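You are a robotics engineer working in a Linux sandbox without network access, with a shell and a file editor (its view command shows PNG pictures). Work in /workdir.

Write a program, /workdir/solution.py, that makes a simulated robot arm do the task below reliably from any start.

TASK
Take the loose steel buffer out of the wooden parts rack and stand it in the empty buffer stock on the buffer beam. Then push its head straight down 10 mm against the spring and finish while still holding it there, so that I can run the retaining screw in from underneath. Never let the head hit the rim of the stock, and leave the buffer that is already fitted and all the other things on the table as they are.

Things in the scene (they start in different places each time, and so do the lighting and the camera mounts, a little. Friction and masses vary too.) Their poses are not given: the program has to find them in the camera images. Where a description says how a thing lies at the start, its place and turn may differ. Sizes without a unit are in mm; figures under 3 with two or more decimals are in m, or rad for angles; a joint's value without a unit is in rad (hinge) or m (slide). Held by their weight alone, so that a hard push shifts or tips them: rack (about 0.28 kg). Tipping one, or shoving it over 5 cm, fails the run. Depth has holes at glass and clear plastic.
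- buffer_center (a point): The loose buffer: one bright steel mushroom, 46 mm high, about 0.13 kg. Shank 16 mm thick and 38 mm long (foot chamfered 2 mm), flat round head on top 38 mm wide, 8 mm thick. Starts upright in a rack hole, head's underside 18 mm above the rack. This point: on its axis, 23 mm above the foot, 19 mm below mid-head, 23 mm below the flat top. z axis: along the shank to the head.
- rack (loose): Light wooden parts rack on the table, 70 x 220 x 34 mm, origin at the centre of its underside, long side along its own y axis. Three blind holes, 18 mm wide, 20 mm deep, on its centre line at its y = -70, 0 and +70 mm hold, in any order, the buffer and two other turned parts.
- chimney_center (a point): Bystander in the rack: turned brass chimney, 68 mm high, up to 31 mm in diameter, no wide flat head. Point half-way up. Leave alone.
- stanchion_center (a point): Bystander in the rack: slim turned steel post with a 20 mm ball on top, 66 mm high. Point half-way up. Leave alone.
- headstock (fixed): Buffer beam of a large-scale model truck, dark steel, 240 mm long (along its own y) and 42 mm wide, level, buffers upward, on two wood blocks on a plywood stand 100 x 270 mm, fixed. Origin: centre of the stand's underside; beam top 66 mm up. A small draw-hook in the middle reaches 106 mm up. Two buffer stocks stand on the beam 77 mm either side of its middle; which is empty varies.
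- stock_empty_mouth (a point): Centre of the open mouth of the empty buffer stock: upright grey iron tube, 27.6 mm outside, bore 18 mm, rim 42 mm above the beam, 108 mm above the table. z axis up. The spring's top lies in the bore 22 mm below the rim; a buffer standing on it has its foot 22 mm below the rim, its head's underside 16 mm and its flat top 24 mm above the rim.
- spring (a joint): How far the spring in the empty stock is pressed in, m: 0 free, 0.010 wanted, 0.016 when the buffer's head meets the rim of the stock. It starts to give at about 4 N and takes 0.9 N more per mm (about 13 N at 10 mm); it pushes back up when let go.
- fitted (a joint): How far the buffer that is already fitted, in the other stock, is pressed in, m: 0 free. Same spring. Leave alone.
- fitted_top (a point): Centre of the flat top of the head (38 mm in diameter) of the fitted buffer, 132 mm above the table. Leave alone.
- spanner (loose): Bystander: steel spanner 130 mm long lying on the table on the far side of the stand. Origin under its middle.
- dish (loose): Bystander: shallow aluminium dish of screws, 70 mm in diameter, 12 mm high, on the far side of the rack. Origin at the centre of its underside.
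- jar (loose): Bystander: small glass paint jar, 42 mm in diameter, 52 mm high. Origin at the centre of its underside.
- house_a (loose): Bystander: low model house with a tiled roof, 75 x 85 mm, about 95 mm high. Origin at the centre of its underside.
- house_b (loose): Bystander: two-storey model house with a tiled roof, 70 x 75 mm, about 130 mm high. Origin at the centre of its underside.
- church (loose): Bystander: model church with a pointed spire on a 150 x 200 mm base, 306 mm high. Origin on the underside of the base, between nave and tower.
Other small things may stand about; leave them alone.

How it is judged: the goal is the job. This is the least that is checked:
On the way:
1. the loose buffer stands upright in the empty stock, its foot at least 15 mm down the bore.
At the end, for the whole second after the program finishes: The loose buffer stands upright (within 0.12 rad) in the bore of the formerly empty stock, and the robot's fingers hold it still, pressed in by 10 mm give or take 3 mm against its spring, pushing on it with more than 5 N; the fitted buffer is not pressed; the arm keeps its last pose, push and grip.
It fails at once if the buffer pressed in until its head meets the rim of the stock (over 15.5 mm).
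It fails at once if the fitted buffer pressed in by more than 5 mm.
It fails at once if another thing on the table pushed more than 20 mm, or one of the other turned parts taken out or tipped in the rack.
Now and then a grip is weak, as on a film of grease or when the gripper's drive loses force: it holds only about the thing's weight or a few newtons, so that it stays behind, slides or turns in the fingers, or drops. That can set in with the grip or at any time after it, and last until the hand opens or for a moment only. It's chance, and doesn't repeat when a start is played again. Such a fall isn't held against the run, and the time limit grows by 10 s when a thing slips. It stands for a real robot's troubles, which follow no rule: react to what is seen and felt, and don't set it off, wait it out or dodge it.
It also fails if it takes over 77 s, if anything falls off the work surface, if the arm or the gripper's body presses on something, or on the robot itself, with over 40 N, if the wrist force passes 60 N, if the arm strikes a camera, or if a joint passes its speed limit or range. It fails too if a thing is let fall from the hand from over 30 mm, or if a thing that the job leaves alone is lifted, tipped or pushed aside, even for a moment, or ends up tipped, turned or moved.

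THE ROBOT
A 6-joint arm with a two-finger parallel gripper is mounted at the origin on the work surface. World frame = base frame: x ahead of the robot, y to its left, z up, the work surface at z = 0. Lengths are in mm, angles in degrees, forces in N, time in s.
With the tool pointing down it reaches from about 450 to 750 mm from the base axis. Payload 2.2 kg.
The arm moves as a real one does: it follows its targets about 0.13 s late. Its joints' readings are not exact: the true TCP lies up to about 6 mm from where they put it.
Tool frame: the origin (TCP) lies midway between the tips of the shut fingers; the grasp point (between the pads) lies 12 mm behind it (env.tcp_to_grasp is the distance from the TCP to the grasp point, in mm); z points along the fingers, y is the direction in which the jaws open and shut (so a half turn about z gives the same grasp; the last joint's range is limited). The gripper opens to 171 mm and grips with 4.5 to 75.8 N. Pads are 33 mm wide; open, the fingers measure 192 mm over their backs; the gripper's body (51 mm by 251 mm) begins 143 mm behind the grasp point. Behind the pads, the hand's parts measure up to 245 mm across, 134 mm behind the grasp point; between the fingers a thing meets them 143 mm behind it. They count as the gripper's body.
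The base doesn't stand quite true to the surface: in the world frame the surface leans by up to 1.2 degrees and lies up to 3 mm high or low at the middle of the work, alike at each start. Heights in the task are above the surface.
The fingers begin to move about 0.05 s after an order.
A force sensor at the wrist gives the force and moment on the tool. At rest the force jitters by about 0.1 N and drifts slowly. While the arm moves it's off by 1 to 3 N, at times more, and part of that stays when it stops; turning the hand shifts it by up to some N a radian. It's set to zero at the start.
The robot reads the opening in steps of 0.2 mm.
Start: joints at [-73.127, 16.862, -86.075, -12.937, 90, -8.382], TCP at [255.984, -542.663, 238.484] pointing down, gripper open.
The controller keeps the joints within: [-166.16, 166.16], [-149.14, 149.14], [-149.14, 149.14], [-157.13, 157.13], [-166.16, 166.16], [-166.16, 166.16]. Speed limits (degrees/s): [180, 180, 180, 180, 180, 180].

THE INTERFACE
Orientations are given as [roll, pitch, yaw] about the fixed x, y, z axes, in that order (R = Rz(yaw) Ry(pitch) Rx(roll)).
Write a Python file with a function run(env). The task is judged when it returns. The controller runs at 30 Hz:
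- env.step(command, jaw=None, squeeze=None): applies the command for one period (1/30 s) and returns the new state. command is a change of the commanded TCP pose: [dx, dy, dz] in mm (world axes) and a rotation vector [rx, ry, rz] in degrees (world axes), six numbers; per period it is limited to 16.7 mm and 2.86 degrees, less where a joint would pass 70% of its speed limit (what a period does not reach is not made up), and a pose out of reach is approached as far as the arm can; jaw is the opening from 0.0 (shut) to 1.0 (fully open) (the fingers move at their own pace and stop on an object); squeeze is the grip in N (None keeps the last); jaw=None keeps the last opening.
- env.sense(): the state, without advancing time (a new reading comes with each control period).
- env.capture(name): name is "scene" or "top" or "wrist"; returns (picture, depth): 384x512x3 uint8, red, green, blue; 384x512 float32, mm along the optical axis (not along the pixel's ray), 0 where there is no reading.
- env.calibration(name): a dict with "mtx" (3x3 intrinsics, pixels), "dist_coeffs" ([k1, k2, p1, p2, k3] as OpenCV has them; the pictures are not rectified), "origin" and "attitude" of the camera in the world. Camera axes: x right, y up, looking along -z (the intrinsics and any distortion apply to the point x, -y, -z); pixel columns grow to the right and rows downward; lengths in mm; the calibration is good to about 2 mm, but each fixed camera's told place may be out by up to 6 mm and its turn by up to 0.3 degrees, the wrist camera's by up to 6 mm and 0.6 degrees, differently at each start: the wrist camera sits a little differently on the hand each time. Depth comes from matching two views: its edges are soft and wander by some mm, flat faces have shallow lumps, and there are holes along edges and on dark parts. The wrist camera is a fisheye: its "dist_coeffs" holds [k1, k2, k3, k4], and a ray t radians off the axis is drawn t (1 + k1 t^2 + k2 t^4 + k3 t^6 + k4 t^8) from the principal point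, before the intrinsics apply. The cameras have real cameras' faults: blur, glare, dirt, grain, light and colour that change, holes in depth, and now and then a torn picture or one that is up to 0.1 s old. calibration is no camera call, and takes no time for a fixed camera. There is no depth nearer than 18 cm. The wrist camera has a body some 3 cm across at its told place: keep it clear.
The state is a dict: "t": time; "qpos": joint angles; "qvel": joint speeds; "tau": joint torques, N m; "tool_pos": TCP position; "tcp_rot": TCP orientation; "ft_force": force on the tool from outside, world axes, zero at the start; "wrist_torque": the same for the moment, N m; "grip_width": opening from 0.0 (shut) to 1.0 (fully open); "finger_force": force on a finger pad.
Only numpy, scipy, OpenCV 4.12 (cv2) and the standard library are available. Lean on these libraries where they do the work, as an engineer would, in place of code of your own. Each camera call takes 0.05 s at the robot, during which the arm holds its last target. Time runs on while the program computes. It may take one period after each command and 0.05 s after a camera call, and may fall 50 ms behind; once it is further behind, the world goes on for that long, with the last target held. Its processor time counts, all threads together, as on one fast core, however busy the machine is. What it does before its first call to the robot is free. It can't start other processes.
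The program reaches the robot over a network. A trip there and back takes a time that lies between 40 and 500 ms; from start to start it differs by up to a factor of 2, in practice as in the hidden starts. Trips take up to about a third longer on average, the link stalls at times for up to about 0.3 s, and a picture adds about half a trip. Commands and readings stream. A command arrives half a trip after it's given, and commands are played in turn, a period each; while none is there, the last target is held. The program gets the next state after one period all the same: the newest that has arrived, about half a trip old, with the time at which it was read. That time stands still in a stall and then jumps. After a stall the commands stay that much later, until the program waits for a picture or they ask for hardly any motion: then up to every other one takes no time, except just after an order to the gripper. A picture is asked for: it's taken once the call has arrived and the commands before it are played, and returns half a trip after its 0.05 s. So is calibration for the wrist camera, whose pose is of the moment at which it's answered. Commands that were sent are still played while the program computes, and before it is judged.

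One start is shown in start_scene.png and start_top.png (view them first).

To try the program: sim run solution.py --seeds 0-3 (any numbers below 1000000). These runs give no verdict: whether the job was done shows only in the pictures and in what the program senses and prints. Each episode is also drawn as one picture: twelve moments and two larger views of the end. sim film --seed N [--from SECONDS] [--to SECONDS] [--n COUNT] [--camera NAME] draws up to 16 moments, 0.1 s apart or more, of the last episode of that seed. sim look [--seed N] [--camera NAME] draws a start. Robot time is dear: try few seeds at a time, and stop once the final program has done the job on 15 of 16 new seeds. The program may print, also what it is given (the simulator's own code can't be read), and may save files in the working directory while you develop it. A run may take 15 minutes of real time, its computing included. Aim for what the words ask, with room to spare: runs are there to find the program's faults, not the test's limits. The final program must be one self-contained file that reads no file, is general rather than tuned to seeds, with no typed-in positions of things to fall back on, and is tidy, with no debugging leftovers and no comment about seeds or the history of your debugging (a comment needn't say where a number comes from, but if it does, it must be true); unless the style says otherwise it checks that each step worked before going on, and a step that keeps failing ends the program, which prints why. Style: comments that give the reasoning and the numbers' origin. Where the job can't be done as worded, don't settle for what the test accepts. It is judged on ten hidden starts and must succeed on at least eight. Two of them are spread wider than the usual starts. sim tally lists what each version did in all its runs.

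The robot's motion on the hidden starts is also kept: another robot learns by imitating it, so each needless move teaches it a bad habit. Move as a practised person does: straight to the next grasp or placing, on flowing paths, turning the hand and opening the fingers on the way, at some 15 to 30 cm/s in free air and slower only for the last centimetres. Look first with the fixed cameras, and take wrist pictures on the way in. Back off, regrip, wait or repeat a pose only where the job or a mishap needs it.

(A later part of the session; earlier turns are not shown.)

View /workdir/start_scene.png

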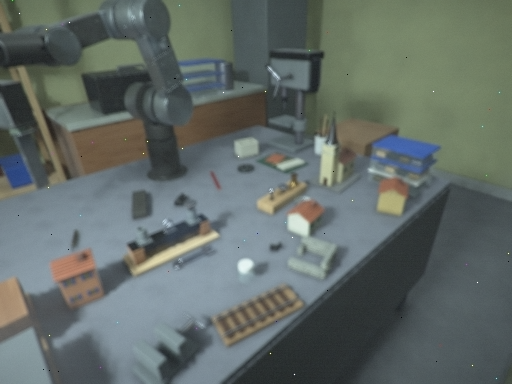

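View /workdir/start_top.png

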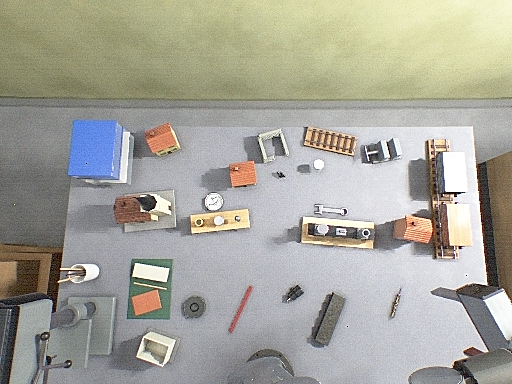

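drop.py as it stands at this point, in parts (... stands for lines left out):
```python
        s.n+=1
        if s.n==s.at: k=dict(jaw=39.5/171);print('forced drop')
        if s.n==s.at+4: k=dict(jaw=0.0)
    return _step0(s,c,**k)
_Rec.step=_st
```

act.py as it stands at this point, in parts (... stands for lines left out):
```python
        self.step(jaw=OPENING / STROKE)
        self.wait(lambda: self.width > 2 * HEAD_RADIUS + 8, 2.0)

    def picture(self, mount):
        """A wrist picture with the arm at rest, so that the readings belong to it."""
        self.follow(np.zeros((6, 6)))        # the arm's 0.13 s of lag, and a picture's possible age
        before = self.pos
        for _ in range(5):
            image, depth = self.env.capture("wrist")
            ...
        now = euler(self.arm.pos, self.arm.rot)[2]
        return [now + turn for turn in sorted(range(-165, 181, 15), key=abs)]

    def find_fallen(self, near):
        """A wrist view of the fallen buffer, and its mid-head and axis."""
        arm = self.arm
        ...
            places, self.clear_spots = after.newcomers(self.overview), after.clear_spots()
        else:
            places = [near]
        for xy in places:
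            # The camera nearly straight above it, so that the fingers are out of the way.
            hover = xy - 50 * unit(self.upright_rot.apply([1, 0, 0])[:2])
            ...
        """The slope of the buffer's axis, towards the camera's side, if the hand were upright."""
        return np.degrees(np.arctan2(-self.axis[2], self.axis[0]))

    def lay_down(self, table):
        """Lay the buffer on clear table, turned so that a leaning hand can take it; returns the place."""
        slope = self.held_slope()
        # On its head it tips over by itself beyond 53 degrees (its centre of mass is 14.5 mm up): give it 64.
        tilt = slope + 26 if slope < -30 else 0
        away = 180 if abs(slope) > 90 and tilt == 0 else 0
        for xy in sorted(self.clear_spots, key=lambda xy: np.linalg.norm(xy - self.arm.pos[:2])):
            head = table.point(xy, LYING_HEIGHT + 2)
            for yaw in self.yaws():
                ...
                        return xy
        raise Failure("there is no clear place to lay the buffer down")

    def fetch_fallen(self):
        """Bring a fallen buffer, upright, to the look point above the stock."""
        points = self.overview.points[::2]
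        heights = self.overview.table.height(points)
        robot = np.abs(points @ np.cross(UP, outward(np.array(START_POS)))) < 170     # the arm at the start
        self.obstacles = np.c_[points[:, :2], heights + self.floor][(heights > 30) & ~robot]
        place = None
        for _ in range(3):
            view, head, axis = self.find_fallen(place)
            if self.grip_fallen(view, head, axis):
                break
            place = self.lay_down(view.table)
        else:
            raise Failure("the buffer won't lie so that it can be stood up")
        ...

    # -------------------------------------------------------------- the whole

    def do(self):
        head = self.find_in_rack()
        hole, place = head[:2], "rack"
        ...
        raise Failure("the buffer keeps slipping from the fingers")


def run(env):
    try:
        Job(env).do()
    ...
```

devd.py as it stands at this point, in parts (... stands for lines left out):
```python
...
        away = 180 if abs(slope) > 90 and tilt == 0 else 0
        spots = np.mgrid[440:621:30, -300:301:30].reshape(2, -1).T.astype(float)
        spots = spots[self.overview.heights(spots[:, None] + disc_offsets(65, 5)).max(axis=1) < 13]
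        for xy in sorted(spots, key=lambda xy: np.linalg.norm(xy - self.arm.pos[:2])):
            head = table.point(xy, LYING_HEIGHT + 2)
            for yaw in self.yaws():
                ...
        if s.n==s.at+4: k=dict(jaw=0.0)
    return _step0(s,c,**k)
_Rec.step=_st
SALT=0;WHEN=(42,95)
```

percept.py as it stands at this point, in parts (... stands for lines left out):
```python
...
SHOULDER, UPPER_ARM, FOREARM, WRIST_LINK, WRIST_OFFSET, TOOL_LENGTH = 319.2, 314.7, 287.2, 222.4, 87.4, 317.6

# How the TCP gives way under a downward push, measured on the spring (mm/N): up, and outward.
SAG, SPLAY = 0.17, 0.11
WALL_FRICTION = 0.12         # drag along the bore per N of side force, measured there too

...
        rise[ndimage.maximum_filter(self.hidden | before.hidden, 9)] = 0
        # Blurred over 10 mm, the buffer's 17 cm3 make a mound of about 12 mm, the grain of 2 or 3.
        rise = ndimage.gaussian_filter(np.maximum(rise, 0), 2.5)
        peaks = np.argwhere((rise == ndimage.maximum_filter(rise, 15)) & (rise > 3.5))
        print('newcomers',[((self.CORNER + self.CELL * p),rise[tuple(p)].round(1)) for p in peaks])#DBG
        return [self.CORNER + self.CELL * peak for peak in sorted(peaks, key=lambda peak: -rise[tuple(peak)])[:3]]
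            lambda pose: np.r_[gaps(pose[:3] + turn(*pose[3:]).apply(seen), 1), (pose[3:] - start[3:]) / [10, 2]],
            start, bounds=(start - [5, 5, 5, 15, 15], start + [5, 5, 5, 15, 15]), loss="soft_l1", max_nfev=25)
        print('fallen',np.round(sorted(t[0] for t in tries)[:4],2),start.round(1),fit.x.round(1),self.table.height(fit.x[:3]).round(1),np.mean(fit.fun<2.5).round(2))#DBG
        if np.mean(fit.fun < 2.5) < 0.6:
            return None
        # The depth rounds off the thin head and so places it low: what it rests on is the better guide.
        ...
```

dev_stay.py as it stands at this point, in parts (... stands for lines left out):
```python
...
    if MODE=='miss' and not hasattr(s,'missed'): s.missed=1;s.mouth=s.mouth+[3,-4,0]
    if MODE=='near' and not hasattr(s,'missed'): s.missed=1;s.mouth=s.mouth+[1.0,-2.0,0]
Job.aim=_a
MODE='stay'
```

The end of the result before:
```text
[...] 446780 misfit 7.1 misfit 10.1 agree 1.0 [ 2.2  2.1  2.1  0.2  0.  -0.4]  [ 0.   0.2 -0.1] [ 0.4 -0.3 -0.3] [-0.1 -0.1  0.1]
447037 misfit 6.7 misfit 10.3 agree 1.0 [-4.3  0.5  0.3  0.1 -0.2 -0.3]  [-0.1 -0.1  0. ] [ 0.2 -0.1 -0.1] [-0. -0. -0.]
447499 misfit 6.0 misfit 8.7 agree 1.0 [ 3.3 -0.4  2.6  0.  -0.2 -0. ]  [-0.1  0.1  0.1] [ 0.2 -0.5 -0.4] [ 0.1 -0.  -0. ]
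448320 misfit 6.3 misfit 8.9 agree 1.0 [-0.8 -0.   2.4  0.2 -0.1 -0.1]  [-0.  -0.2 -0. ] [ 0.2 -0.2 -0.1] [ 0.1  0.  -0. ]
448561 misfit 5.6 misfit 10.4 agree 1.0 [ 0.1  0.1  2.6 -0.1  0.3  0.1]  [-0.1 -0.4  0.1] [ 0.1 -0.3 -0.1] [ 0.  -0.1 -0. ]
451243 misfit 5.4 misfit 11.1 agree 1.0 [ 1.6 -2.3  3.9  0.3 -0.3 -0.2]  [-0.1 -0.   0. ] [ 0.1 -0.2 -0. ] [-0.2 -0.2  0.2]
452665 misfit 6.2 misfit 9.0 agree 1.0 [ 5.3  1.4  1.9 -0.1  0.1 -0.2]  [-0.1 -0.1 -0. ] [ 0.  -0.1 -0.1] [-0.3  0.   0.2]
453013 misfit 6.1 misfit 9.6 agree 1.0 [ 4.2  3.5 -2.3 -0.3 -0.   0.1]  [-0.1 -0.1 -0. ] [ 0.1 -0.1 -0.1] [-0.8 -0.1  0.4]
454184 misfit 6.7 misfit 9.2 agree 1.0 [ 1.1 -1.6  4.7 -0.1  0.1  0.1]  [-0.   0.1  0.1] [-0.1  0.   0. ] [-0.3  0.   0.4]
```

```bash
cd /workdir; python3 - <<'E'
s=open('inj.py').read().replace("s.n==33","s.n==42")
s=s.replace("    return _step0","""    if MODE=='pop':
        if not s.done and s.sense()['ft_force'][2]>7 and s.n: s.done=s.n;k=dict(jaw=38.6/171);print('forced pop')
        if s.done and s.n==s.done+3: k=dict(jaw=0.0)
    return _step0""")
open('inj.py','w').write(s)
E
F='look \|printed\|face\|drawn\| run$\|misfit\|agree\|True False$\|False False$'
i=34; for m in stay pop; do (cat percept.py act.py wrap.py inj.py; echo "MODE='$m'") > dev_$m.py; echo == $m; sim run dev_$m.py --seeds $i | grep -v "$F"; i=$((i+1)); done
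(cat percept.py act.py wrap.py drop.py; echo "SALT=1;WHEN=(42,95)") > devd.py; sim run devd.py --seeds 22,27,36,37 | grep -v "$F"| sed 's/array//g;s/np.float32//g'; sim tally | tail -4
```

```text
== stay
seed 34: ran (16.11 s, 0.36 s of it while the program computed)
  peaks (forces smoothed over 0.04 s; joint_speed as a share of its limit): {'wrist_N': 1.53, 'joint_speed': 0.15}
    head [ 636.2 -228.2   50.1] 1.0 242 -0.3 [-4.8  4. ]
    forced stay
    grip 5.54 36.5 45.1
    The buffer left the fingers at 7.0 s; looking for it.
    newcomers [(array([ 798., -232.]), np.float32(4.3))]
    fallen [4.37 4.42 4.48 4.79] [ 831.  -244.    15.6  180.    17. ] [ 836.  -247.5   10.6  187.2   14.3] 14.3 0.5
    fallen [4.36 4.44 4.48 4.78] [ 831.  -241.    16.4  165.    17. ] [ 836.  -245.8   11.4  180.    12.3] 14.3 0.57
    Stopped: the buffer has fallen where it can't be seen or reached.
    log 427017
== pop
seed 35: ran (19.77 s, 0.12 s of it while the program computed)
  peaks (forces smoothed over 0.04 s; joint_speed as a share of its limit): {'wrist_N': 12.55, 'joint_speed': 0.19}
    head [437.4 173.3  48.8] 1.0 236 -0.2 [ 0.5 -6.4]
    grip 6.88 36.3 45.0
    mouth [ 547.  -172.8  101.8] 1.0 [-3.7  2.3]
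    held [ -0.76   0.07 -16.23] 1.0
    forced pop
    push t 13.22 contact None reached 35.4 spring 0.4 [ 0.2 -0.3  0. ] [0.2 0.7 0. ]
    felt -4.4 seen -8.5 travelled -8.5 440
    The buffer slid or stuck; letting it stand on the spring and gripping it anew.
    grip 16.09 36.5 45.4
    push t 17.58 contact 21.9 reached 30.9 spring 11.5 [-0.1  1.  -0. ] [0. 0. 0.]
    felt 8.4 seen 9.2 travelled 9.0 378
    Holding the buffer 9.0 mm in, with 11.5 N.
    log 443563
seed 22: ran (17.48 s, 0.38 s of it while the program computed)
  peaks (forces smoothed over 0.04 s; joint_speed as a share of its limit): {'wrist_N': 4.76, 'joint_speed': 0.26}
    head [549.3  76.3  47.1] 1.0 239 0.2 [ 0.7 -1.7]
    grip 7.32 36.2 45.1
    forced drop
    The buffer left the fingers at 9.9 s; looking for it.
    newcomers [(([ 518., -188.]), (8.6)), (([550., -16.]), (4.2))]
    fallen [1.47 1.71 2.1  2.73] [ 515.  -203.    13.8  255.    17. ] [ 517.5 -200.1   11.6  259.8   11.1] 22.1 1.0
    Stopped: there is no room for the fingers around the fallen buffer.
    log 421214
seed 27: ran (29.56 s, 0.35 s of it while the program computed)
  peaks (forces smoothed over 0.04 s; joint_speed as a share of its limit): {'wrist_N': 12.07, 'joint_speed': 0.49}
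    head [451.3 149.9  48.5] 1.0 241 -0.0 [-2.5 -3.1]
    grip 6.92 36.3 45.1
    forced drop
    The buffer left the fingers at 9.2 s; looking for it.
    newcomers [(([546.,  -8.]), (11.3)), (([ 846., -236.]), (3.6))]
    fallen [1.54 1.96 2.19 2.86] [546.  -11.   13.1 300.   17. ] [545.8 -10.6  11.5 298.9  16.7] 17.7 0.98
    grip try 40 -61 0 7 0 True True True
    grip 19.21 36.3 45.0
    mouth [ 563.  -190.5  102.3] 1.0 [-2.6  2.1]
    held [ 7.2  -0.28 -8.85] 0.98
    push t 25.74 contact 22.3 reached 30.9 spring 11.8 [-0.8  2.2 -0. ] [0.8 0.9 0. ]
    felt 8.6 seen 8.7 travelled 8.7 411
    felt 9.3 seen 9.7 travelled 9.6 405
    Holding the buffer 9.6 mm in, with 12.4 N.
    log 425674
seed 36: ran (29.02 s, 0.48 s of it while the program computed)
  peaks (forces smoothed over 0.04 s; joint_speed as a share of its limit): {'wrist_N': 10.72, 'joint_speed': 0.45}
    head [ 428.  -280.7   46.6] 1.0 233 -0.2 [-2.1  1.8]
    grip 5.03 36.3 45.0
    forced drop
    The buffer left the fingers at 7.6 s; looking for it.
    newcomers [(([578., -48.]), (9.3))]
    fallen [1.31 1.73 2.23 2.71] [581. -39.  14.  60.  17.] [579.4 -39.6  12.2  63.8  15.9] 17.5 1.0
    grip try 40 64 0 7 0 True True True
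    grip 20.15 36.5 45.0
    mouth [545.6 333.3 104.2] 1.0 [ 2.8 -4.6]
    held [  7.29   0.2  -11.36] 0.98
    push t 26.85 contact 24.0 reached 32.7 spring 12.2 [-2.3 -1.5 -0. ] [0. 0. 0.]
    felt 9.2 seen 9.4 travelled 8.7 416
    Holding the buffer 9.2 mm in, with 12.3 N.
    log 444669
seed 37: ran (29.4 s, 0.38 s of it while the program computed)
  peaks (forces smoothed over 0.04 s; joint_speed as a share of its limit): {'wrist_N': 13.44, 'joint_speed': 0.3}
    head [640.  243.6  48.9] 1.0 244 0.5 [-6.8 -8.3]
    grip 7.69 36.2 45.0
    forced drop
    The buffer left the fingers at 9.9 s; looking for it.
    newcomers [(([566.,  56.]), (14.4))]
    fallen [1.4  1.57 2.25 2.52] [554.   44.   10.3 240.   17. ] [555.9  43.6  10.9 244.1  17.8] 19.8 0.95
    grip try 40 -116 0 7 0 True True True
    grip 20.89 36.5 45.0
    mouth [429.1 -70.8  97. ] 1.0 [0.1 3.4]
    held [ 2.84 -0.63 -7.39] 1.0
    push t 27.43 contact 20.3 reached 30.7 spring 13.5 [-1.8  3.7 -0. ] [0.4 0.3 0. ]
    felt 10.4 seen 9.3 travelled 10.4 389
    Holding the buffer 10.4 mm in, with 13.4 N.
    log 425771
version 13, dev_stay.py: 1 runs, on seeds 34; peak wrist force 2 N, highest fall 0 mm, largest shift of a thing to be left alone 0 mm
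version 14, dev_pop.py: 1 runs, on seeds 35; peak wrist force 13 N, highest fall 4 mm, largest shift of a thing to be left alone 1 mm
version 15, devd.py: 4 runs, on seeds 22,27,36-37; peak wrist force 13 N, highest fall 100 mm, largest shift of a thing to be left alone 4 mm
The program as it stands hasn't run.
```

```bash
cd /workdir; python3 - <<'E'
s=open('act.py').read()
a=s.index("    def find_fallen(");b=s.index("        for xy in places:")
s=s[:a]+'''    def find_fallen(self, places):
        """A wrist view of the fallen buffer at one of `places`, and its mid-head and axis."""
        arm = self.arm
'''+s[b:]
s=s.replace('''    def fetch_fallen(self):
        """Bring a fallen buffer, upright, to the look point above the stock."""
''','''    def fetch_fallen(self, after):
        """Bring a fallen buffer, upright, to the look point above the stock; `after` shows the table now."""
''')
s=s.replace('''        place = None
        for _ in range(3):
            view, head, axis = self.find_fallen(place)''','''        places = after.newcomers(self.overview)
        for _ in range(3):
            view, head, axis = self.find_fallen(places)''').replace("place = self.lay_down(view.table)","places = [self.lay_down(view.table, after.clear_spots())]")
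s=s.replace("def lay_down(self, table):","def lay_down(self, table, spots):").replace("sorted(self.clear_spots, key","sorted(spots, key").replace("Lay the buffer on clear table,","Lay the buffer at one of `spots`,")
a=s.index("    def do(self):");b=s.index("def run(env)")
s=s[:a]+'''    def search(self, hole):
        """Where a lost buffer is: ("rack" or "stock", its mid-head), or ("table", a new overview)."""
        arm = self.arm
        seats = (("rack", hole, HEAD_IN_RACK), ("stock", self.stock, HEAD_IN_STOCK))
        # Lost over the hole or the bore, it has most likely stayed in it or dropped into it.
        lost_at = arm.read_pose()[1][:2]
        for name, xy, height in seats:
            head = self.find_standing(xy, height) if np.linalg.norm(lost_at - xy) < 55 else None
            if head is not None:
                return name, head
        # With the arm back at its start, the top camera sees the table as it did then, but for the buffer.
        arm.follow(arm.plan(self.arc(arm.pos, np.array(START_POS), 20), TRAVEL, rpy(START_RPY)), jaw=OPENING / STROKE)
        arm.settle()
        after = Overview(self.env)
        for name, xy, height in seats:
            filled = after.heights(xy + disc_offsets(20, 4)).max() > height - 6
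            head = self.find_standing(xy, height) if filled else None
            if head is not None:
                return name, head
        return "table", after

    def do(self):
        place, found = "rack", self.find_in_rack()
        hole = found[:2]
        for _ in range(5):
            try:
                if place == "rack":
                    self.grip_standing(found)
                    self.carry_from_rack()
                elif place == "table":
                    self.fetch_fallen(found)
                else:
                    self.mouth = found - (HEAD_IN_STOCK - RIM_HEIGHT) * self.normal
                    self.grip_standing(found)
                    if self.press(0.0):
                        return
                return self.fit()
            except Lost:
                print(f"The buffer left the fingers at {self.arm.state['t']:.1f} s; looking for it.")
                place, found = self.search(hole)
        raise Failure("the buffer keeps slipping from the fingers")


'''+s[b:]
s=s.replace('''    def picture(self, mount):''','''    def settle(self):
        """Wait out the arm's 0.13 s of lag and part of a picture's possible age."""
        self.follow(np.zeros((6, 6)))

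    def picture(self, mount):''').replace("        self.follow(np.zeros((6, 6)))        # the arm's 0.13 s of lag, and a picture's possible age\n","        self.settle()\n")
open('act.py','w').write(s)
s=open('percept.py').read()
s=s.replace("fit.fun < 2.5) < 0.6:","fit.fun < 2.5) < 0.68:").replace("(rise > 3.5)","(rise > 5)").replace("SAG, SPLAY = 0.17","SAG, SPLAY = 0.19")
open('percept.py','w').write(s)
E
cat > build.py <<'E'
import re
s=open('percept.py').read()+open('act.py').read()
open('solution.py','w').write(''.join(l for l in s.splitlines(True) if '#DBG' not in l))
E
python3 build.py; python3 -m pyflakes solution.py; awk 'length>120' solution.py; cat solution.py
```

```bash
cd /workdir; F='look \|printed\|face\|drawn\| run$\|misfit\|agree\|True False$\|False False$'
(cat percept.py act.py wrap.py inj.py; echo "MODE='stay'") > dev_stay.py; sim run dev_stay.py --seeds 34 | grep -v "$F"
(cat percept.py act.py wrap.py inj.py | sed 's/s.n==42/s.n==35/'; echo "MODE='stay'") > dev_stay.py; sim run dev_stay.py --seeds 38 | grep -v "$F"
(cat percept.py act.py wrap.py drop.py; echo "SALT=0;WHEN=(42,95)") > devd.py; sim run devd.py --seeds 25,27 | grep -v "$F"| sed 's/array//g;s/np.float32//g'; sim tally | tail -4
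```

```text
"""Fit the loose buffer into the empty stock and hold it 10 mm in against its spring.

The top camera finds the rack and the beam to about 1 cm. The wrist camera, calibrated
on the hand's own outline, finds the head on the way in, and later the mouth of the stock
together with the held head. The buffer stays in the one grip by the rim of its head; the
bore and the spring are followed by force, and the press is checked by force, sight and
travel. A buffer that slips is gripped anew, from wherever it has come to rest.

Lengths are in mm, forces in N, angles in degrees unless they go into numpy.
"""
import cv2
import numpy as np
from scipy import ndimage, optimize, signal, spatial, stats
from scipy.spatial.transform import Rotation

# Sizes from the task description (mm; heights are above the table).
HEAD_RADIUS, HALF_HEAD = 19.0, 4.0
HEAD_OUTLINE = 18.5          # its edge is rounded, so it looks a little smaller
HEAD_TO_FOOT = 42.0          # mid-head to foot: half the 8 mm head and the 38 mm shank
HEAD_IN_RACK = 56.0          # mid-head: rack 34, underside 18 above it, half the head
SHANK_RADIUS = 8.0
LYING_SLOPE = 17.0           # degrees; on its side it rests on head and foot: atan((19 - 8) / 36)
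LYING_HEIGHT = 19.3          # of mid-head then: 19 cos 17 + 4 sin 17
WEIGHT = 1.3                 # N, of 0.13 kg
BORE_RADIUS, STOCK_RADIUS = 9.0, 13.8
RIM_HEIGHT = 108.0
HEAD_IN_STOCK = 128.0        # mid-head on the free spring: underside 16 above the rim, half the head
SPRING_DEPTH = 22.0          # top of the free spring below the rim
HOLES = (-70.0, 0.0, 70.0)   # along the rack
STOCKS = (-77.0, 77.0)       # along the beam
PRESS = 10.0
PRELOAD, RATE = 4.0, 0.9     # the spring: N, N/mm

# The robot, from its description.
HZ = 30.0
STROKE = 171.0
START_POS, START_RPY = (255.984, -542.663, 238.484), (180.0, 0.0, -64.745)

# The arm's links, fitted to its joint and TCP readings: shoulder height, upper arm, forearm,
# joint 4 to the wrist, the wrist's sideways offset, wrist to TCP.
SHOULDER, UPPER_ARM, FOREARM, WRIST_LINK, WRIST_OFFSET, TOOL_LENGTH = 319.2, 314.7, 287.2, 222.4, 87.4, 317.6

# How the TCP gives way under a downward push, measured on the spring (mm/N): up, and outward.
SAG, SPLAY = 0.19, 0.11
WALL_FRICTION = 0.12         # drag along the bore per N of side force, measured there too

# The hand's outline in the tool frame, fitted to wrist pictures: the visible face of
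# a pad (half width, tip and rear end) and the front edge of the gripper's body.
PAD_X, PAD_TIP, PAD_REAR = 14.6, -1.5, -81.0
BODY_X, BODY_Z = 25.5, -160.5
PAD_BIAS = -0.55             # along y: without it a held head, which the pads centre, looks off by so much

TRAVEL, TURN_SPEED = 260.0, 55.0     # mm/s and degrees/s in free air
OPENING = 64.0               # 13 mm either side of the head, still 14 mm clear of the rack's other parts
SQUEEZE = 45.0               # over three times the 13 N that the pads' friction has to pass on
GRASP_DEPTH = 17.0           # mid-head behind the fingertips: as much pad as the rack allows, 5 mm to spare

UP = np.array([0.0, 0.0, 1.0])


class Failure(Exception):
    """A step that cannot be put right; it ends the program."""


class Lost(Exception):
    """The buffer is not between the fingers."""


def spring_force(pressed):
    return PRELOAD + RATE * pressed


def rpy(angles):
    return Rotation.from_euler("xyz", angles, degrees=True)


def unit(v):
    return v / np.linalg.norm(v, axis=-1, keepdims=True)


def heading(angle):
    return np.array([np.cos(angle), np.sin(angle)])


def outward(pos):
    return unit(pos * [1, 1, 0])


def bearing(v):
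    return np.degrees(np.arctan2(v[1], v[0]))


def wrapped(angle):
    return (angle + 180) % 360 - 180


def aligned(rot, tool_vector, direction):
    """`rot` turned by as little as makes `tool_vector` point along `direction`."""
    return Rotation.align_vectors([direction], [rot.apply(tool_vector)])[0] * rot


def disc_offsets(radius, pitch):
    grid = np.mgrid[-radius:radius + 0.1:pitch, -radius:radius + 0.1:pitch].reshape(2, -1).T
    return grid[np.hypot(*grid.T) <= radius]


def sample(image, pixels):
    """Colours at an (n, ..., 2) array of fractional pixel positions."""
    grid = pixels.astype(np.float32).reshape(len(pixels), -1, 2)
    colours = cv2.remap(image, grid, None, cv2.INTER_CUBIC, borderMode=cv2.BORDER_REPLICATE)
    return colours.reshape(pixels.shape[:-1] + (3,))


# ------------------------------------------------------------------ cameras

class Camera:
    """A lens and a pose, with OpenCV's axes (y down, looking along +z)."""

    def __init__(self, mtx, dist, rot, pos):
        self.mtx, self.dist, self.rot, self.pos = mtx, dist, rot, pos
        self.lens = cv2.fisheye if len(dist) == 4 else cv2

    @classmethod
    def told(cls, cal):
        rot = rpy(cal["attitude"]) * rpy([180, 0, 0])
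        return cls(cal["mtx"], np.asarray(cal["dist_coeffs"], float), rot, np.asarray(cal["origin"], float))

    def carried(self, rot, pos):
        """This camera after the frame it is given in has been put at (rot, pos)."""
        return Camera(self.mtx, self.dist, rot * self.rot, rot.apply(self.pos) + pos)

    def project(self, points):
        local = (points.reshape(1, -1, 3) - self.pos) @ self.rot.as_matrix()
        pixels = self.lens.projectPoints(local, np.zeros(3), np.zeros(3), self.mtx, self.dist)[0]
        return pixels.reshape(points.shape[:-1] + (2,))

    def cloud(self, depth, radius):
        """3D points of the depth pixels within `radius` of the principal point."""
        v, u = np.nonzero(depth > 0)
        near = np.hypot(u - self.mtx[0, 2], v - self.mtx[1, 2]) < radius
        u, v = u[near], v[near]
        rays = self.lens.undistortPoints(np.c_[u, v][:, None].astype(float), self.mtx, self.dist)[:, 0]
        return self.rot.apply(np.c_[rays, np.ones(len(u))] * depth[v, u, None]) + self.pos


class Table:
    """The work surface: the plane through the bulk of the low points of a cloud."""

    def __init__(self, points, tolerances):
        if len(points) < 1000:
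            raise Failure("the depth picture shows too little of the table")
        points = points[::3]
        terms = np.c_[points[:, :2], np.ones(len(points))]
        self.coef = np.array([0.0, 0.0, np.percentile(points[:, 2], 35)])
        for tolerance in tolerances:
            on = np.abs(terms @ self.coef - points[:, 2]) < tolerance
            self.coef = np.linalg.lstsq(terms[on], points[on, 2], rcond=None)[0]
        self.normal = unit(np.r_[-self.coef[:2], 1.0])

    def point(self, xy, height=0.0):
        return np.concatenate([xy, (xy @ self.coef[:2] + self.coef[2] + height)[..., None]], axis=-1)

    def height(self, points):
        return points[..., 2] - points[..., :2] @ self.coef[:2] - self.coef[2]


# ------------------------------------------------------------------ the overview

def soft_step(inside):
    """The top camera's depth smears an edge over about 12 mm (three pixels)."""
    return np.clip(0.5 + inside / 12.0, 0.0, 1.0)


def soft_box(u, v, half_length, half_width):
    return soft_step(np.minimum(half_length - np.abs(u), half_width - np.abs(v)))


def rack_relief(u, v):
    parts = sum(soft_step(15 - np.hypot(u - hole, v)) for hole in HOLES)
    return 34 * soft_box(u, v, 112, 37) + 26 * parts


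def beam_relief(u, v):
    stocks = sum(soft_step(18 - np.hypot(u - stock, v)) for stock in STOCKS)
    hook = soft_step(15 - np.hypot(u, v))
    return 12 * soft_box(u, v, 135, 50) + 56 * soft_box(u, v, 122, 24) + 18 * hook + 42 * stocks


class Overview:
    """A height map of the arm's working area from the top camera, good to about 1 cm."""

    CORNER, CELL, SHAPE = np.array([250.0, -600.0]), 4.0, (150, 300)

    def __init__(self, env):
        self.camera = Camera.told(env.calibration("top"))
        image, depth = env.capture("top")
        self.image = image.astype(np.float32)
        points = self.camera.cloud(depth, np.inf)
        cells = np.rint((points[:, :2] - self.CORNER) / self.CELL).astype(int)
        inside = np.all((cells >= 0) & (cells < self.SHAPE), axis=1)
        self.points, cells = points[inside], cells[inside]
        self.table = Table(self.points, (25, 12, 7, 6))
        relief = np.full(self.SHAPE, -np.inf, np.float32)
        np.maximum.at(relief, tuple(cells.T), self.table.height(self.points))
        gap, nearest = ndimage.distance_transform_edt(np.isinf(relief), return_indices=True)
        self.relief, self.hidden = relief[tuple(nearest)], gap > 3

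    def heights(self, xy):
        cells = np.moveaxis((xy - self.CORNER) / self.CELL, -1, 0)
        return ndimage.map_coordinates(self.relief, cells, order=1, mode="nearest", output=float)

    def match(self, model, half_length, half_width):
        """Centre, long axis and rms misfit (mm) of the place that looks most like `model`."""
        coarse = cv2.resize(self.relief, None, fx=0.5, fy=0.5, interpolation=cv2.INTER_AREA)
        pitch = 2 * self.CELL
        n = int(np.hypot(half_length, half_width) / pitch) + 1
        coarse = cv2.copyMakeBorder(coarse, n, n, n, n, cv2.BORDER_CONSTANT, value=0)
        x, y = np.mgrid[-n:n + 1, -n:n + 1] * pitch
        tries = []
        for angle in np.radians(np.arange(0, 180, 10)):
            u, v = x * np.cos(angle) + y * np.sin(angle), y * np.cos(angle) - x * np.sin(angle)
            mask = ((np.abs(u) < half_length) & (np.abs(v) < half_width)).astype(np.float32)
            error = cv2.matchTemplate(coarse, model(u, v).astype(np.float32), cv2.TM_SQDIFF, mask=mask)
            least, _, (column, row), _ = cv2.minMaxLoc(error)
            tries.append((least / mask.sum(), *(self.CORNER + pitch * (np.array([row, column]) + 0.25)), angle))
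        u, v = np.mgrid[-half_length:half_length + 1:4.0, -half_width:half_width + 1:4.0].reshape(2, -1)
        wanted = model(u, v)

        def misfit(pose):
            along, across = heading(pose[2]), heading(pose[2] + np.pi / 2)
            return self.heights(pose[:2] + np.outer(u, along) + np.outer(v, across)) - wanted

        fit = optimize.least_squares(misfit, min(tries)[1:], loss="soft_l1", f_scale=8,
                                     x_scale=[1, 1, 0.01], max_nfev=15)
        return fit.x[:2], heading(fit.x[2]), np.sqrt(np.mean(fit.fun ** 2))

    def rack_holes(self):
        """The three holes, the one most likely to hold the buffer first; None if no rack is seen."""
        centre, along, misfit = self.match(rack_relief, 126, 52)
        if misfit > 12:          # the rack fits to 6 or 7 mm
            return None

        def unlike_head(xy):
            # The head is an even grey; the slimmer parts show brass or wood, and shading.
            spots = self.table.point(xy + disc_offsets(16, 2), HEAD_IN_RACK + 4)
            colours = sample(self.image, self.camera.project(spots))
            return np.mean(colours[:, 0] - colours[:, 2]) + colours.mean(axis=1).std()

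        return sorted((centre + hole * along for hole in HOLES), key=unlike_head)

    def stocks(self):
        """The empty stock and the fitted one (which is 24 mm higher); None if no beam is seen."""
        centre, along, misfit = self.match(beam_relief, 140, 56)
        if misfit > 17:          # the beam fits to 9 to 11 mm
            return None
        return sorted((centre + stock * along for stock in STOCKS),
                      key=lambda xy: self.heights(xy + disc_offsets(16, 2)).mean())

    def clear_spots(self):
        """Places in the middle of the arm's reach with 65 mm of bare table all round."""
        spots = np.mgrid[440:641:25, -325:326:25].reshape(2, -1).T.astype(float)
        around = spots[:, None] + disc_offsets(65, 5)
        # Flat things such as the spanner are lost in the depth's grain, but their edges show.
        blurred = cv2.GaussianBlur(self.image, (0, 0), 1.2)
        contrast = cv2.morphologyEx(blurred, cv2.MORPH_GRADIENT, np.ones((3, 3)))
        edges = np.percentile(sample(contrast, self.camera.project(self.table.point(around))).max(axis=2), 99, axis=1)
        return spots[(self.heights(around).max(axis=1) < 13) & (edges < 1.5 * np.percentile(edges, 5) + 5)]

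    def newcomers(self, before):
        """Up to three places, likeliest first, where something low has appeared since `before`."""
        # Edges wander from picture to picture: leave out those of tall things and of the arm's shadow.
        rise = self.relief - ndimage.maximum_filter(before.relief, 3)
        rise[ndimage.maximum_filter(np.maximum(self.relief, before.relief) > 75, 5)] = 0
        rise[ndimage.maximum_filter(self.hidden | before.hidden, 9)] = 0
        # Blurred over 10 mm, the buffer's 17 cm3 make a mound of about 12 mm, the grain of 2 or 3.
        rise = ndimage.gaussian_filter(np.maximum(rise, 0), 2.5)
        peaks = np.argwhere((rise == ndimage.maximum_filter(rise, 15)) & (rise > 5))
        return [self.CORNER + self.CELL * peak for peak in sorted(peaks, key=lambda peak: -rise[tuple(peak)])[:3]]


# ------------------------------------------------------------------ the wrist camera

def buffer_skin():
    """Points and normals on the buffer, with mid-head as the origin and z towards the head."""
    rings = [(r, HALF_HEAD, 0, 1) for r in (5, 11, 16)] + [(r, -HALF_HEAD, 0, -1) for r in (12, 16)]
    rings += [(HEAD_RADIUS, z, 1, 0) for z in (-1.5, 1.5)] + [(SHANK_RADIUS, z, 1, 0) for z in range(-39, -8, 6)]
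    rings += [(r, -HEAD_TO_FOOT, 0, -1) for r in (2, 4)]
    around = heading(np.arange(16) * np.pi / 8).T
    return (np.array([[*(r * a), z] for r, z, _, _ in rings for a in around]),
            np.array([[*(out * a), up] for _, _, out, up in rings for a in around]))


def fit_mount(told, image, opening):
    """Where the wrist camera really sits in the tool frame, from the hand's own outline.

    The told mount may be 6 mm and 0.6 degrees out, while the shank has 1 mm of play.
    The pads' edges fix the camera's place relative to the fingertips, and the much
    nearer edge of the body tells a turn from a shift. None if the outline doesn't fit.
    """
    def mount(change):
        turn = Rotation.from_rotvec(change[3:], degrees=True)
        return Camera(told.mtx, told.dist, turn * told.rot, told.pos + change[:3])

    edges, faces = [], np.zeros(image.shape[:2], np.uint8)
    for y in (PAD_BIAS - opening / 2, PAD_BIAS + opening / 2):
        edges.append(([12, y, PAD_TIP], [-12, y, PAD_TIP], [0, y, -40], 3))
        edges.append(([-PAD_X, y, -5], [-PAD_X, y, -76], [0, y, -40], 5))
        face = np.array([[PAD_X, y, PAD_TIP], [-PAD_X, y, PAD_TIP], [-PAD_X, y, PAD_REAR], [PAD_X, y, PAD_REAR]])
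        cv2.fillPoly(faces, [np.rint(told.project(face)).astype(np.int32)], 1)
    edges.append(([BODY_X, -70, BODY_Z], [BODY_X, 70, BODY_Z], [BODY_X, 0, -180], 8))
    pieces = np.concatenate([np.linspace(a, b, 8 * n).reshape(n, 8, 3) for a, b, _, n in edges])
    inside = np.array([point for _, _, point, n in edges for _ in range(n)], float)
    on_body = np.arange(len(pieces)) >= len(pieces) - edges[-1][3]
< truncated lines 314-811 >
... sensor wanders by about 1 N at this pace.
            if load < 2.5:
                contact = None
            elif contact is None and reached > 5:
                contact = reached - 0.2      # half of the travel between two readings
            if contact is not None:
                # After a slip the step comes anew with the spring still partly in, so the
                # force caps the depth as well, with 2 mm allowed for its own error.
                spring_top = min(contact, reached - (load - PRELOAD) / RATE + 2)
                goal = spring_top + PRESS + SAG * spring_force(PRESS)
            elif reached > 3.2:
                goal = min(reached + 11, SPRING_DEPTH + PRESS)
            else:
                goal = max(reached + 5, 4.5)     # 5 mm against the rim make about 15 N
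            if load > 25:
                goal = min(goal, depth)
            speed += 0.3 * (np.clip(6 * (goal - depth), -20, 35) - speed)
            depth += speed / HZ

            # In the bore a side force means that the shank lies on the wall, so the centre is
            # most of the 1 mm of play further that way. Under load the arm also bends outward.
            if reached > 3.2 and np.linalg.norm(side) > 3:
                bore = offset + reached * normal + 0.7 * unit(side)
                bore *= min(1, 4 / np.linalg.norm(bore))
            pressed = max(depth - (contact or SPRING_DEPTH), 0)
            bend = SPLAY * min(4 * pressed, spring_force(pressed)) * outward(entry)
            aside += 0.25 * (bore - bend - aside)
            arm.carry([np.r_[entry - depth * normal + aside - arm.pos, 0, 0, 0]])

            if reached > deepest + 0.15:
                deepest, moved_at = reached, arm.state["t"]
            # Done when the readings have caught up and stand still, or have long been stuck short of it.
            patience = 0.1 if reached > max(depth - 4, 8) else 0.5 if load > 8 else 1.2
            if abs(goal - depth) < 0.5 and arm.state["t"] - moved_at > patience:
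                break
        return None if contact is None else entry - contact * normal

    def measure_press(self, contact):
        """How far the spring is in, three ways: by the force, by the head's height, by the travel."""
        view = self.arm.picture(self.mount)
        if not self.arm.holding:
            raise Lost
        felt = (self.loads()[0] - PRELOAD) / RATE
        head = view.tool_pos + view.tool_rot.apply(self.head)
        face = view.face(head + 15 * self.normal, self.normal, 25)
        top = np.median(view.table.height(face)) if len(face) > 60 else view.table.height(head) + HALF_HEAD
        seen = HEAD_IN_STOCK + HALF_HEAD - top
        travelled = seen if contact is None else (contact - view.tool_pos) @ self.normal
        return felt, seen, travelled

    def trim(self, contact):
        """Check the press and correct it once if need be. Returns whether it is right, and the depth seen."""
        for corrected in (False, True):
            felt, seen, travelled = self.measure_press(contact)
            if felt < 5 or abs(felt - seen) > 4:
                break
            # A short slip spoils only the travel, and friction only the force.
            short = PRESS - np.median([felt, seen, travelled])
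            if abs(short) < (1.8 if corrected else 1.2):        # 3 mm are allowed
                print(f"Holding the buffer {PRESS - short:.1f} mm in, with {spring_force(felt):.1f} N.")
                return True, seen
            if not corrected:
                self.arm.carry(self.arm.plan([self.arm.pos - short * (1 + SAG * RATE) * self.normal], 20))
        return False, seen

    def press(self, speed):
        """Press the buffer in and check it. False if it didn't get into the bore."""
        arm = self.arm
        for _ in range(4):
            right, seen = self.trim(self.push(speed))
            if right or seen < 10 - SPRING_DEPTH:       # less than 10 mm in the bore, it couldn't stand alone
                return right
            print("The buffer slid or stuck; letting it stand on the spring and gripping it anew.")
            # Unload the spring first, or it would throw the buffer out.
            back = max(seen, 0) + SAG * max(self.loads()[0], 0) + 0.5
            arm.carry(arm.plan([arm.pos + back * self.normal], 40))
            arm.release()
            head = self.mouth + (HEAD_IN_STOCK - RIM_HEIGHT) * self.normal
            arm.follow(arm.plan([head + GRASP_DEPTH * arm.rot.apply(UP)], 60))
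            self.take_hold(head, self.normal)
            speed = 0.0
        raise Failure("the buffer keeps slipping or sticking when it is pressed")

    def fit(self):
        """From the look point to the finished press."""
        # A miss would most likely be along the pads, where nothing centres the buffer.
        for aside in (0.0, 0.0, 2.5, -2.5):
            self.aim()
            if self.press(self.lower_to_mouth(aside)):
                return
            print("The foot missed the bore; aiming again.")
            self.arm.carry(self.arm.plan([self.arm.pos + 35 * self.normal, self.look_point(self.arm.rot)], 120))
        raise Failure("the foot keeps missing the bore")

    # -------------------------------------------------------------- after a fall
    # A hand with its jaws level is rpy([180, tilt, yaw]): with a positive tilt it leans
    # towards its camera. Tilting it turns the held buffer about the jaws' axis.

    def free(self, pos, rot):
        """Whether the arm can hold this pose with hand and wrist well clear of what the top camera saw."""
        link = wrist_link(pos, rot)
        if link is None:
            return False
        x, y, z = rot.inv().apply(self.obstacles - pos).T
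        fingers = (np.abs(x) < 28) & (np.abs(y) < 52) & (z < -60)
        body = (x > -50) & (x < 50) & (np.abs(y) < 150) & (z < -130)
        camera = (x > 0) & (x < 125) & (np.abs(y) < 45) & (z < -190)
        near_link = spatial.distance.cdist(self.obstacles, np.linspace(*link, 5)).min(axis=1) < 90
        return np.sum((fingers | body | camera) & (z > -380) | near_link) < 3

    def route(self, pos, rot, approach, hang):
        """Steps up, over and in along `approach` to a pose, turning while high; None if not free."""
        if not self.free(pos, rot):
            return None
        lifted = np.r_[self.arm.pos[:2], max(self.arm.pos[2], self.floor + 110)]
        over = self.arc(lifted, pos - 70 * approach, hang)
        speeds = np.r_[150, np.full(len(over) - 1, TRAVEL), 130, 50]
        moves = self.arm.plan(np.vstack([over, pos - 12 * approach, pos]), speeds, rot, (1, -3))
        return moves if all(self.free(*pose) for pose in self.arm.poses(moves)) else None

    def yaws(self):
        """Yaws all round, the nearest to the hand's own first."""
        now = euler(self.arm.pos, self.arm.rot)[2]
        return [now + turn for turn in sorted(range(-165, 181, 15), key=abs)]

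    def find_fallen(self, places):
        """A wrist view of the fallen buffer at one of `places`, and its mid-head and axis."""
        arm = self.arm
        for xy in places:
            # The camera nearly straight above it, so that the fingers are out of the way.
            hover = xy - 50 * unit(self.upright_rot.apply([1, 0, 0])[:2])
            height = max(self.overview.heights(hover + disc_offsets(55, 5)).max() + 25, 100)
            moves = self.route(np.r_[hover, self.floor + height], self.upright_rot, np.zeros(3), 0)
            if moves is None:
                continue
            arm.follow(moves, jaw=OPENING / STROKE)
            view, pose = self.look(lambda view: view.fallen_buffer(xy))
            if pose is not None:
                return view, *pose
        raise Failure("the buffer has fallen where it can't be seen or reached")

    def grip_fallen(self, view, head, axis):
        """Take the fallen buffer by the first grip that fits; True if it can go to the stock in that grip.

        On its side it needs a quarter turn less 17 degrees. The hand takes it leaning towards
        the head and makes the rest of the turn by leaning the other way at the stock. Failing
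        that, or if it stands on its head, any grip will do to lay it down better.
        """
        yaw = bearing(axis)
        # Tilt, yaw, the place along the buffer (0 is the head), and that place along the pads' width.
        if axis[2] > -0.5:
            grips = [(tilt, yaw, 0, 7) for tilt in (40, 30)]
            grips += [(0, yaw + half, along, shift) for along, shift in ((0, 0), (0, 8), (0, -8), (26, 0))
                      for half in (0, 180)]
        else:
            grips = [(tilt, yaw, 28, 0) for tilt in (30, 18) for yaw in self.yaws()]
        heights = view.table.height(view.points)
        offsets = view.points - head
        # The buffer's own points, with the 10 mm skirt that the soft depth edges give it.
        own = (np.linalg.norm(np.cross(offsets, axis), axis=1) < 30) & (np.abs(offsets @ axis + 19) < 33)
        others = view.points[(heights > 3) & (heights < 100) & ~own]
        for tilt, yaw, along, shift in grips:
            rot, spot = rpy([180, tilt, yaw]), head - along * axis
            gauge = 2 * (SHANK_RADIUS if along else HEAD_RADIUS)
            # As deep as keeps the pads' lower corner (16.5 mm from their middle) 4 mm above the table.
            room = view.table.height(spot) - 4 - (16.5 - shift) * np.sin(np.radians(tilt))
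            pos = spot + rot.apply([-shift, 0, min(14, room / np.cos(np.radians(tilt)))])
            x, y, z = rot.inv().apply(others - pos).T
            struck = (np.abs(x) < 19) & (np.abs(y) > gauge / 2 - 2) & (np.abs(y) < gauge / 2 + 23) & (z < 2)
            moves = self.route(pos, rot, rot.apply(UP), 15) if struck.sum() < 4 else None
            if moves is not None:
                self.arm.follow(moves, jaw=(gauge + 18) / STROKE)
                self.take_hold(head, axis, gauge)
                self.head[1] = self.axis[1] = 0.0       # shutting the fingers has squared it up
                return tilt > 0 and along == 0
        raise Failure("there is no room for the fingers around the fallen buffer")

    def held_slope(self):
        """The slope of the buffer's axis, towards the camera's side, if the hand were upright."""
        return np.degrees(np.arctan2(-self.axis[2], self.axis[0]))

    def lay_down(self, table, spots):
        """Lay the buffer at one of `spots`, turned so that a leaning hand can take it; returns the place."""
        slope = self.held_slope()
        # On its head it tips over by itself beyond 53 degrees (its centre of mass is 14.5 mm up): give it 64.
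        tilt = slope + 26 if slope < -30 else 0
        away = 180 if abs(slope) > 90 and tilt == 0 else 0
        for xy in sorted(spots, key=lambda xy: np.linalg.norm(xy - self.arm.pos[:2])):
            head = table.point(xy, LYING_HEIGHT + 2)
            for yaw in self.yaws():
                # With 20 degrees to spare for the next grip, in case it rolls.
                if all(self.free(head, rpy([180, 40, yaw + away + roll])) for roll in (0, -20, 20)):
                    rot = rpy([180, tilt, yaw])
                    moves = self.route(head - rot.apply(self.head), rot, -UP, 35)
                    if moves is not None:
                        self.arm.carry(moves)
                        self.arm.release()
                        return xy
        raise Failure("there is no clear place to lay the buffer down")

    def fetch_fallen(self, after):
        """Bring a fallen buffer, upright, to the look point above the stock; `after` shows the table now."""
        points = self.overview.points[::2]
        heights = self.overview.table.height(points)
        robot = np.abs(points @ np.cross(UP, outward(np.array(START_POS)))) < 170     # the arm at the start
        self.obstacles = np.c_[points[:, :2], heights + self.floor][(heights > 30) & ~robot]
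        places = after.newcomers(self.overview)
        for _ in range(3):
            view, head, axis = self.find_fallen(places)
            if self.grip_fallen(view, head, axis):
                break
            places = [self.lay_down(view.table, after.clear_spots())]
        else:
            raise Failure("the buffer won't lie so that it can be stood up")
        for yaw in self.yaws():
            rot = rpy([180, self.held_slope() - 90, yaw])
            look = self.look_point(rot)
            # Also free once the foot has gone the 50 mm to the rim and 32 mm into the bore.
            moves = self.route(look, rot, np.zeros(3), 40) if self.free(look - 82 * UP, rot) else None
            if moves is not None:
                return self.arm.carry(moves)
        raise Failure("the leaning hand can't reach the stock")

    # -------------------------------------------------------------- the whole

    def search(self, hole):
        """Where a lost buffer is: ("rack" or "stock", its mid-head), or ("table", a new overview)."""
        arm = self.arm
        seats = (("rack", hole, HEAD_IN_RACK), ("stock", self.stock, HEAD_IN_STOCK))
        # Lost over the hole or the bore, it has most likely stayed in it or dropped into it.
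        lost_at = arm.read_pose()[1][:2]
        for name, xy, height in seats:
            head = self.find_standing(xy, height) if np.linalg.norm(lost_at - xy) < 55 else None
            if head is not None:
                return name, head
        # With the arm back at its start, the top camera sees the table as it did then, but for the buffer.
        arm.follow(arm.plan(self.arc(arm.pos, np.array(START_POS), 20), TRAVEL, rpy(START_RPY)), jaw=OPENING / STROKE)
        arm.settle()
        after = Overview(self.env)
        for name, xy, height in seats:
            filled = after.heights(xy + disc_offsets(20, 4)).max() > height - 6
            head = self.find_standing(xy, height) if filled else None
            if head is not None:
                return name, head
        return "table", after

    def do(self):
        place, found = "rack", self.find_in_rack()
        hole = found[:2]
        for _ in range(5):
            try:
                if place == "rack":
                    self.grip_standing(found)
                    self.carry_from_rack()
                elif place == "table":
                    self.fetch_fallen(found)
                else:
                    self.mouth = found - (HEAD_IN_STOCK - RIM_HEIGHT) * self.normal
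                    self.grip_standing(found)
                    if self.press(0.0):
                        return
                return self.fit()
            except Lost:
                print(f"The buffer left the fingers at {self.arm.state['t']:.1f} s; looking for it.")
                place, found = self.search(hole)
        raise Failure("the buffer keeps slipping from the fingers")


def run(env):
    try:
        Job(env).do()
    except Failure as failure:
        print(f"Stopped: {failure}.")
```

```text
seed 34: ran (19.52 s, 0.12 s of it while the program computed)
  peaks (forces smoothed over 0.04 s; joint_speed as a share of its limit): {'wrist_N': 14.59, 'joint_speed': 0.13}
    head [ 636.2 -228.1   50.1] 1.0 244 -0.4 [-4.8  4. ]
    forced stay
    grip 5.58 36.5 45.0
    The buffer left the fingers at 7.0 s; looking for it.
    head [ 635.9 -228.3   50.1] 1.0 259 -0.4 [-0.2 -0.1]
    grip 10.12 36.5 45.1
    mouth [511.8 217.9 102.2] 1.0 [ 2.2 -2.7]
    held [ -0.62   0.07 -16.27] 1.0
    push t 17.64 contact 22.6 reached 32.8 spring 13.5 [-6.9 -0.1 -0.1] [-0.5  0.2 -0. ]
    felt 10.5 seen 10.6 travelled 10.2 368
    Holding the buffer 10.5 mm in, with 13.5 N.
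    log 427017
seed 38: ran (15.27 s, 0.1 s of it while the program computed)
  peaks (forces smoothed over 0.04 s; joint_speed as a share of its limit): {'wrist_N': 13.27, 'joint_speed': 0.23}
    head [425.5 -80.7  47.7] 1.0 243 -0.8 [-11.6  -5.5]
    forced stay
    grip 6.12 36.5 45.1
    mouth [483.7 247.2 102.9] 1.0 [ 1.9 -7. ]
    held [-0.25  0.55  1.19] 1.0
    push t 13.24 contact 23.5 reached 33.9 spring 13.8 [-3.6 -0.8 -0.1] [-0.3  0.  -0. ]
    felt 10.8 seen 11.2 travelled 10.4 348
    Holding the buffer 10.8 mm in, with 13.7 N.
    log 425798
seed 25: ran (44.21 s, 0.48 s of it while the program computed)
  peaks (forces smoothed over 0.04 s; joint_speed as a share of its limit): {'wrist_N': 14.47, 'joint_speed': 0.37}
    head [ 422.9 -158.7   43.6] 1.0 236 0.3 [-1.6  2.1]
    grip 5.23 36.3 45.8
    forced drop
    The buffer left the fingers at 6.9 s; looking for it.
    newcomers [(([490., -84.]), (14.3))]
    fallen [1.45 3.85 3.9  3.96] [493. -87.  -7.   0. -90.] [491.7 -86.4  -7.    3.4 -90.6] 4.0 0.95
    grip try 30 -65 28 0 1 True True True
    grip 15.98 15.4 36.0
    lay [ 565. -150.] -125 -34 16.0
    The buffer left the fingers at 17.1 s; looking for it.
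    newcomers [(([490., -88.]), (13.4))]
    fallen [1.27 3.83 3.96 3.97] [493. -85.  -7.   0. -90.] [492.4 -84.7  -6.8   0.9 -89.8] 4.3 0.95
    grip try 30 -65 28 0 3 True True True
    grip 26.08 15.2 45.0
    lay [ 565. -150.] -125 -34 26.1
    fallen [1.62 2.09 2.35 2.72] [ 571.  -132.     8.4  255.    17. ] [ 569.6 -129.7    7.3  250.7   16.5] 18.2 0.9
    grip try 40 -109 0 7 0 True True True
    grip 36.26 36.5 45.0
    mouth [529.7 139.1 100.1] 1.0 [ 4.6 -7.5]
    held [  4.07   0.04 -10.24] 1.0
    push t 42.36 contact 21.8 reached 32.1 spring 13.9 [-4.6  2.5 -0.1] [-0.5  0.7 -0. ]
    felt 10.7 seen 9.6 travelled 10.3 417
    Holding the buffer 10.3 mm in, with 13.7 N.
    log 423723
seed 27: ran (40.41 s, 0.21 s of it while the program computed)
  peaks (forces smoothed over 0.04 s; joint_speed as a share of its limit): {'wrist_N': 15.52, 'joint_speed': 0.21}
    head [451.9 149.6  49. ] 1.0 241 -0.0 [-1.9 -3.4]
    grip 6.96 36.3 45.1
    forced drop
    The buffer left the fingers at 8.7 s; looking for it.
    head [451.2 149.9  48.7] 1.0 253 0.0 [-0.6  0.3]
    grip 18.4 36.3 45.1
    mouth [ 563.3 -189.2  101.8] 1.0 [-2.8  3.6]
    held [ -1.02   0.16 -12.9 ] 0.98
    push t 23.52 contact None reached 0.9 spring 15.1 [-2.9  1.6 -0. ] [0. 0. 0.]
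    felt 12.4 seen -21.4 travelled -21.4 367
    The foot missed the bore; aiming again.
    mouth [ 563.1 -188.8  101.7] 1.0 [-0.2  0.4]
    held [ -1.11   0.23 -12.75] 1.0
    push t 27.96 contact None reached 0.9 spring 15.1 [-3.1  2.  -0. ] [0. 0. 0.]
    felt 12.7 seen -21.5 travelled -21.5 375
    The foot missed the bore; aiming again.
    mouth [ 563.2 -188.9  101.7] 1.0 [ 0.1 -0.1]
    held [ -1.12   0.22 -12.71] 1.0
    push t 32.36 contact None reached 1.2 spring 14.8 [-5.4  0.1 -0. ] [0. 0. 0.]
    felt 13.5 seen -21.3 travelled -21.3 369
    The foot missed the bore; aiming again.
    mouth [ 563.1 -188.9  101.7] 1.0 [-0.1  0.1]
    held [ -1.19   0.15 -12.57] 0.98
    push t 36.92 contact None reached 0.9 spring 14.1 [-2.7  1.2 -0. ] [0. 0. 0.]
    felt 12.0 seen -21.8 travelled -21.8 369
    The foot missed the bore; aiming again.
    Stopped: the foot keeps missing the bore.
    log 425674
version 16, dev_stay.py: 1 runs, on seeds 34; peak wrist force 15 N, highest fall 0 mm, largest shift of a thing to be left alone 1 mm
version 17, dev_stay.py: 1 runs, on seeds 38; peak wrist force 13 N, highest fall 0 mm, largest shift of a thing to be left alone 0 mm
version 18, devd.py: 2 runs, on seeds 25,27; peak wrist force 16 N, highest fall 31 mm, largest shift of a thing to be left alone 1 mm
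The program as it stands hasn't run.
```

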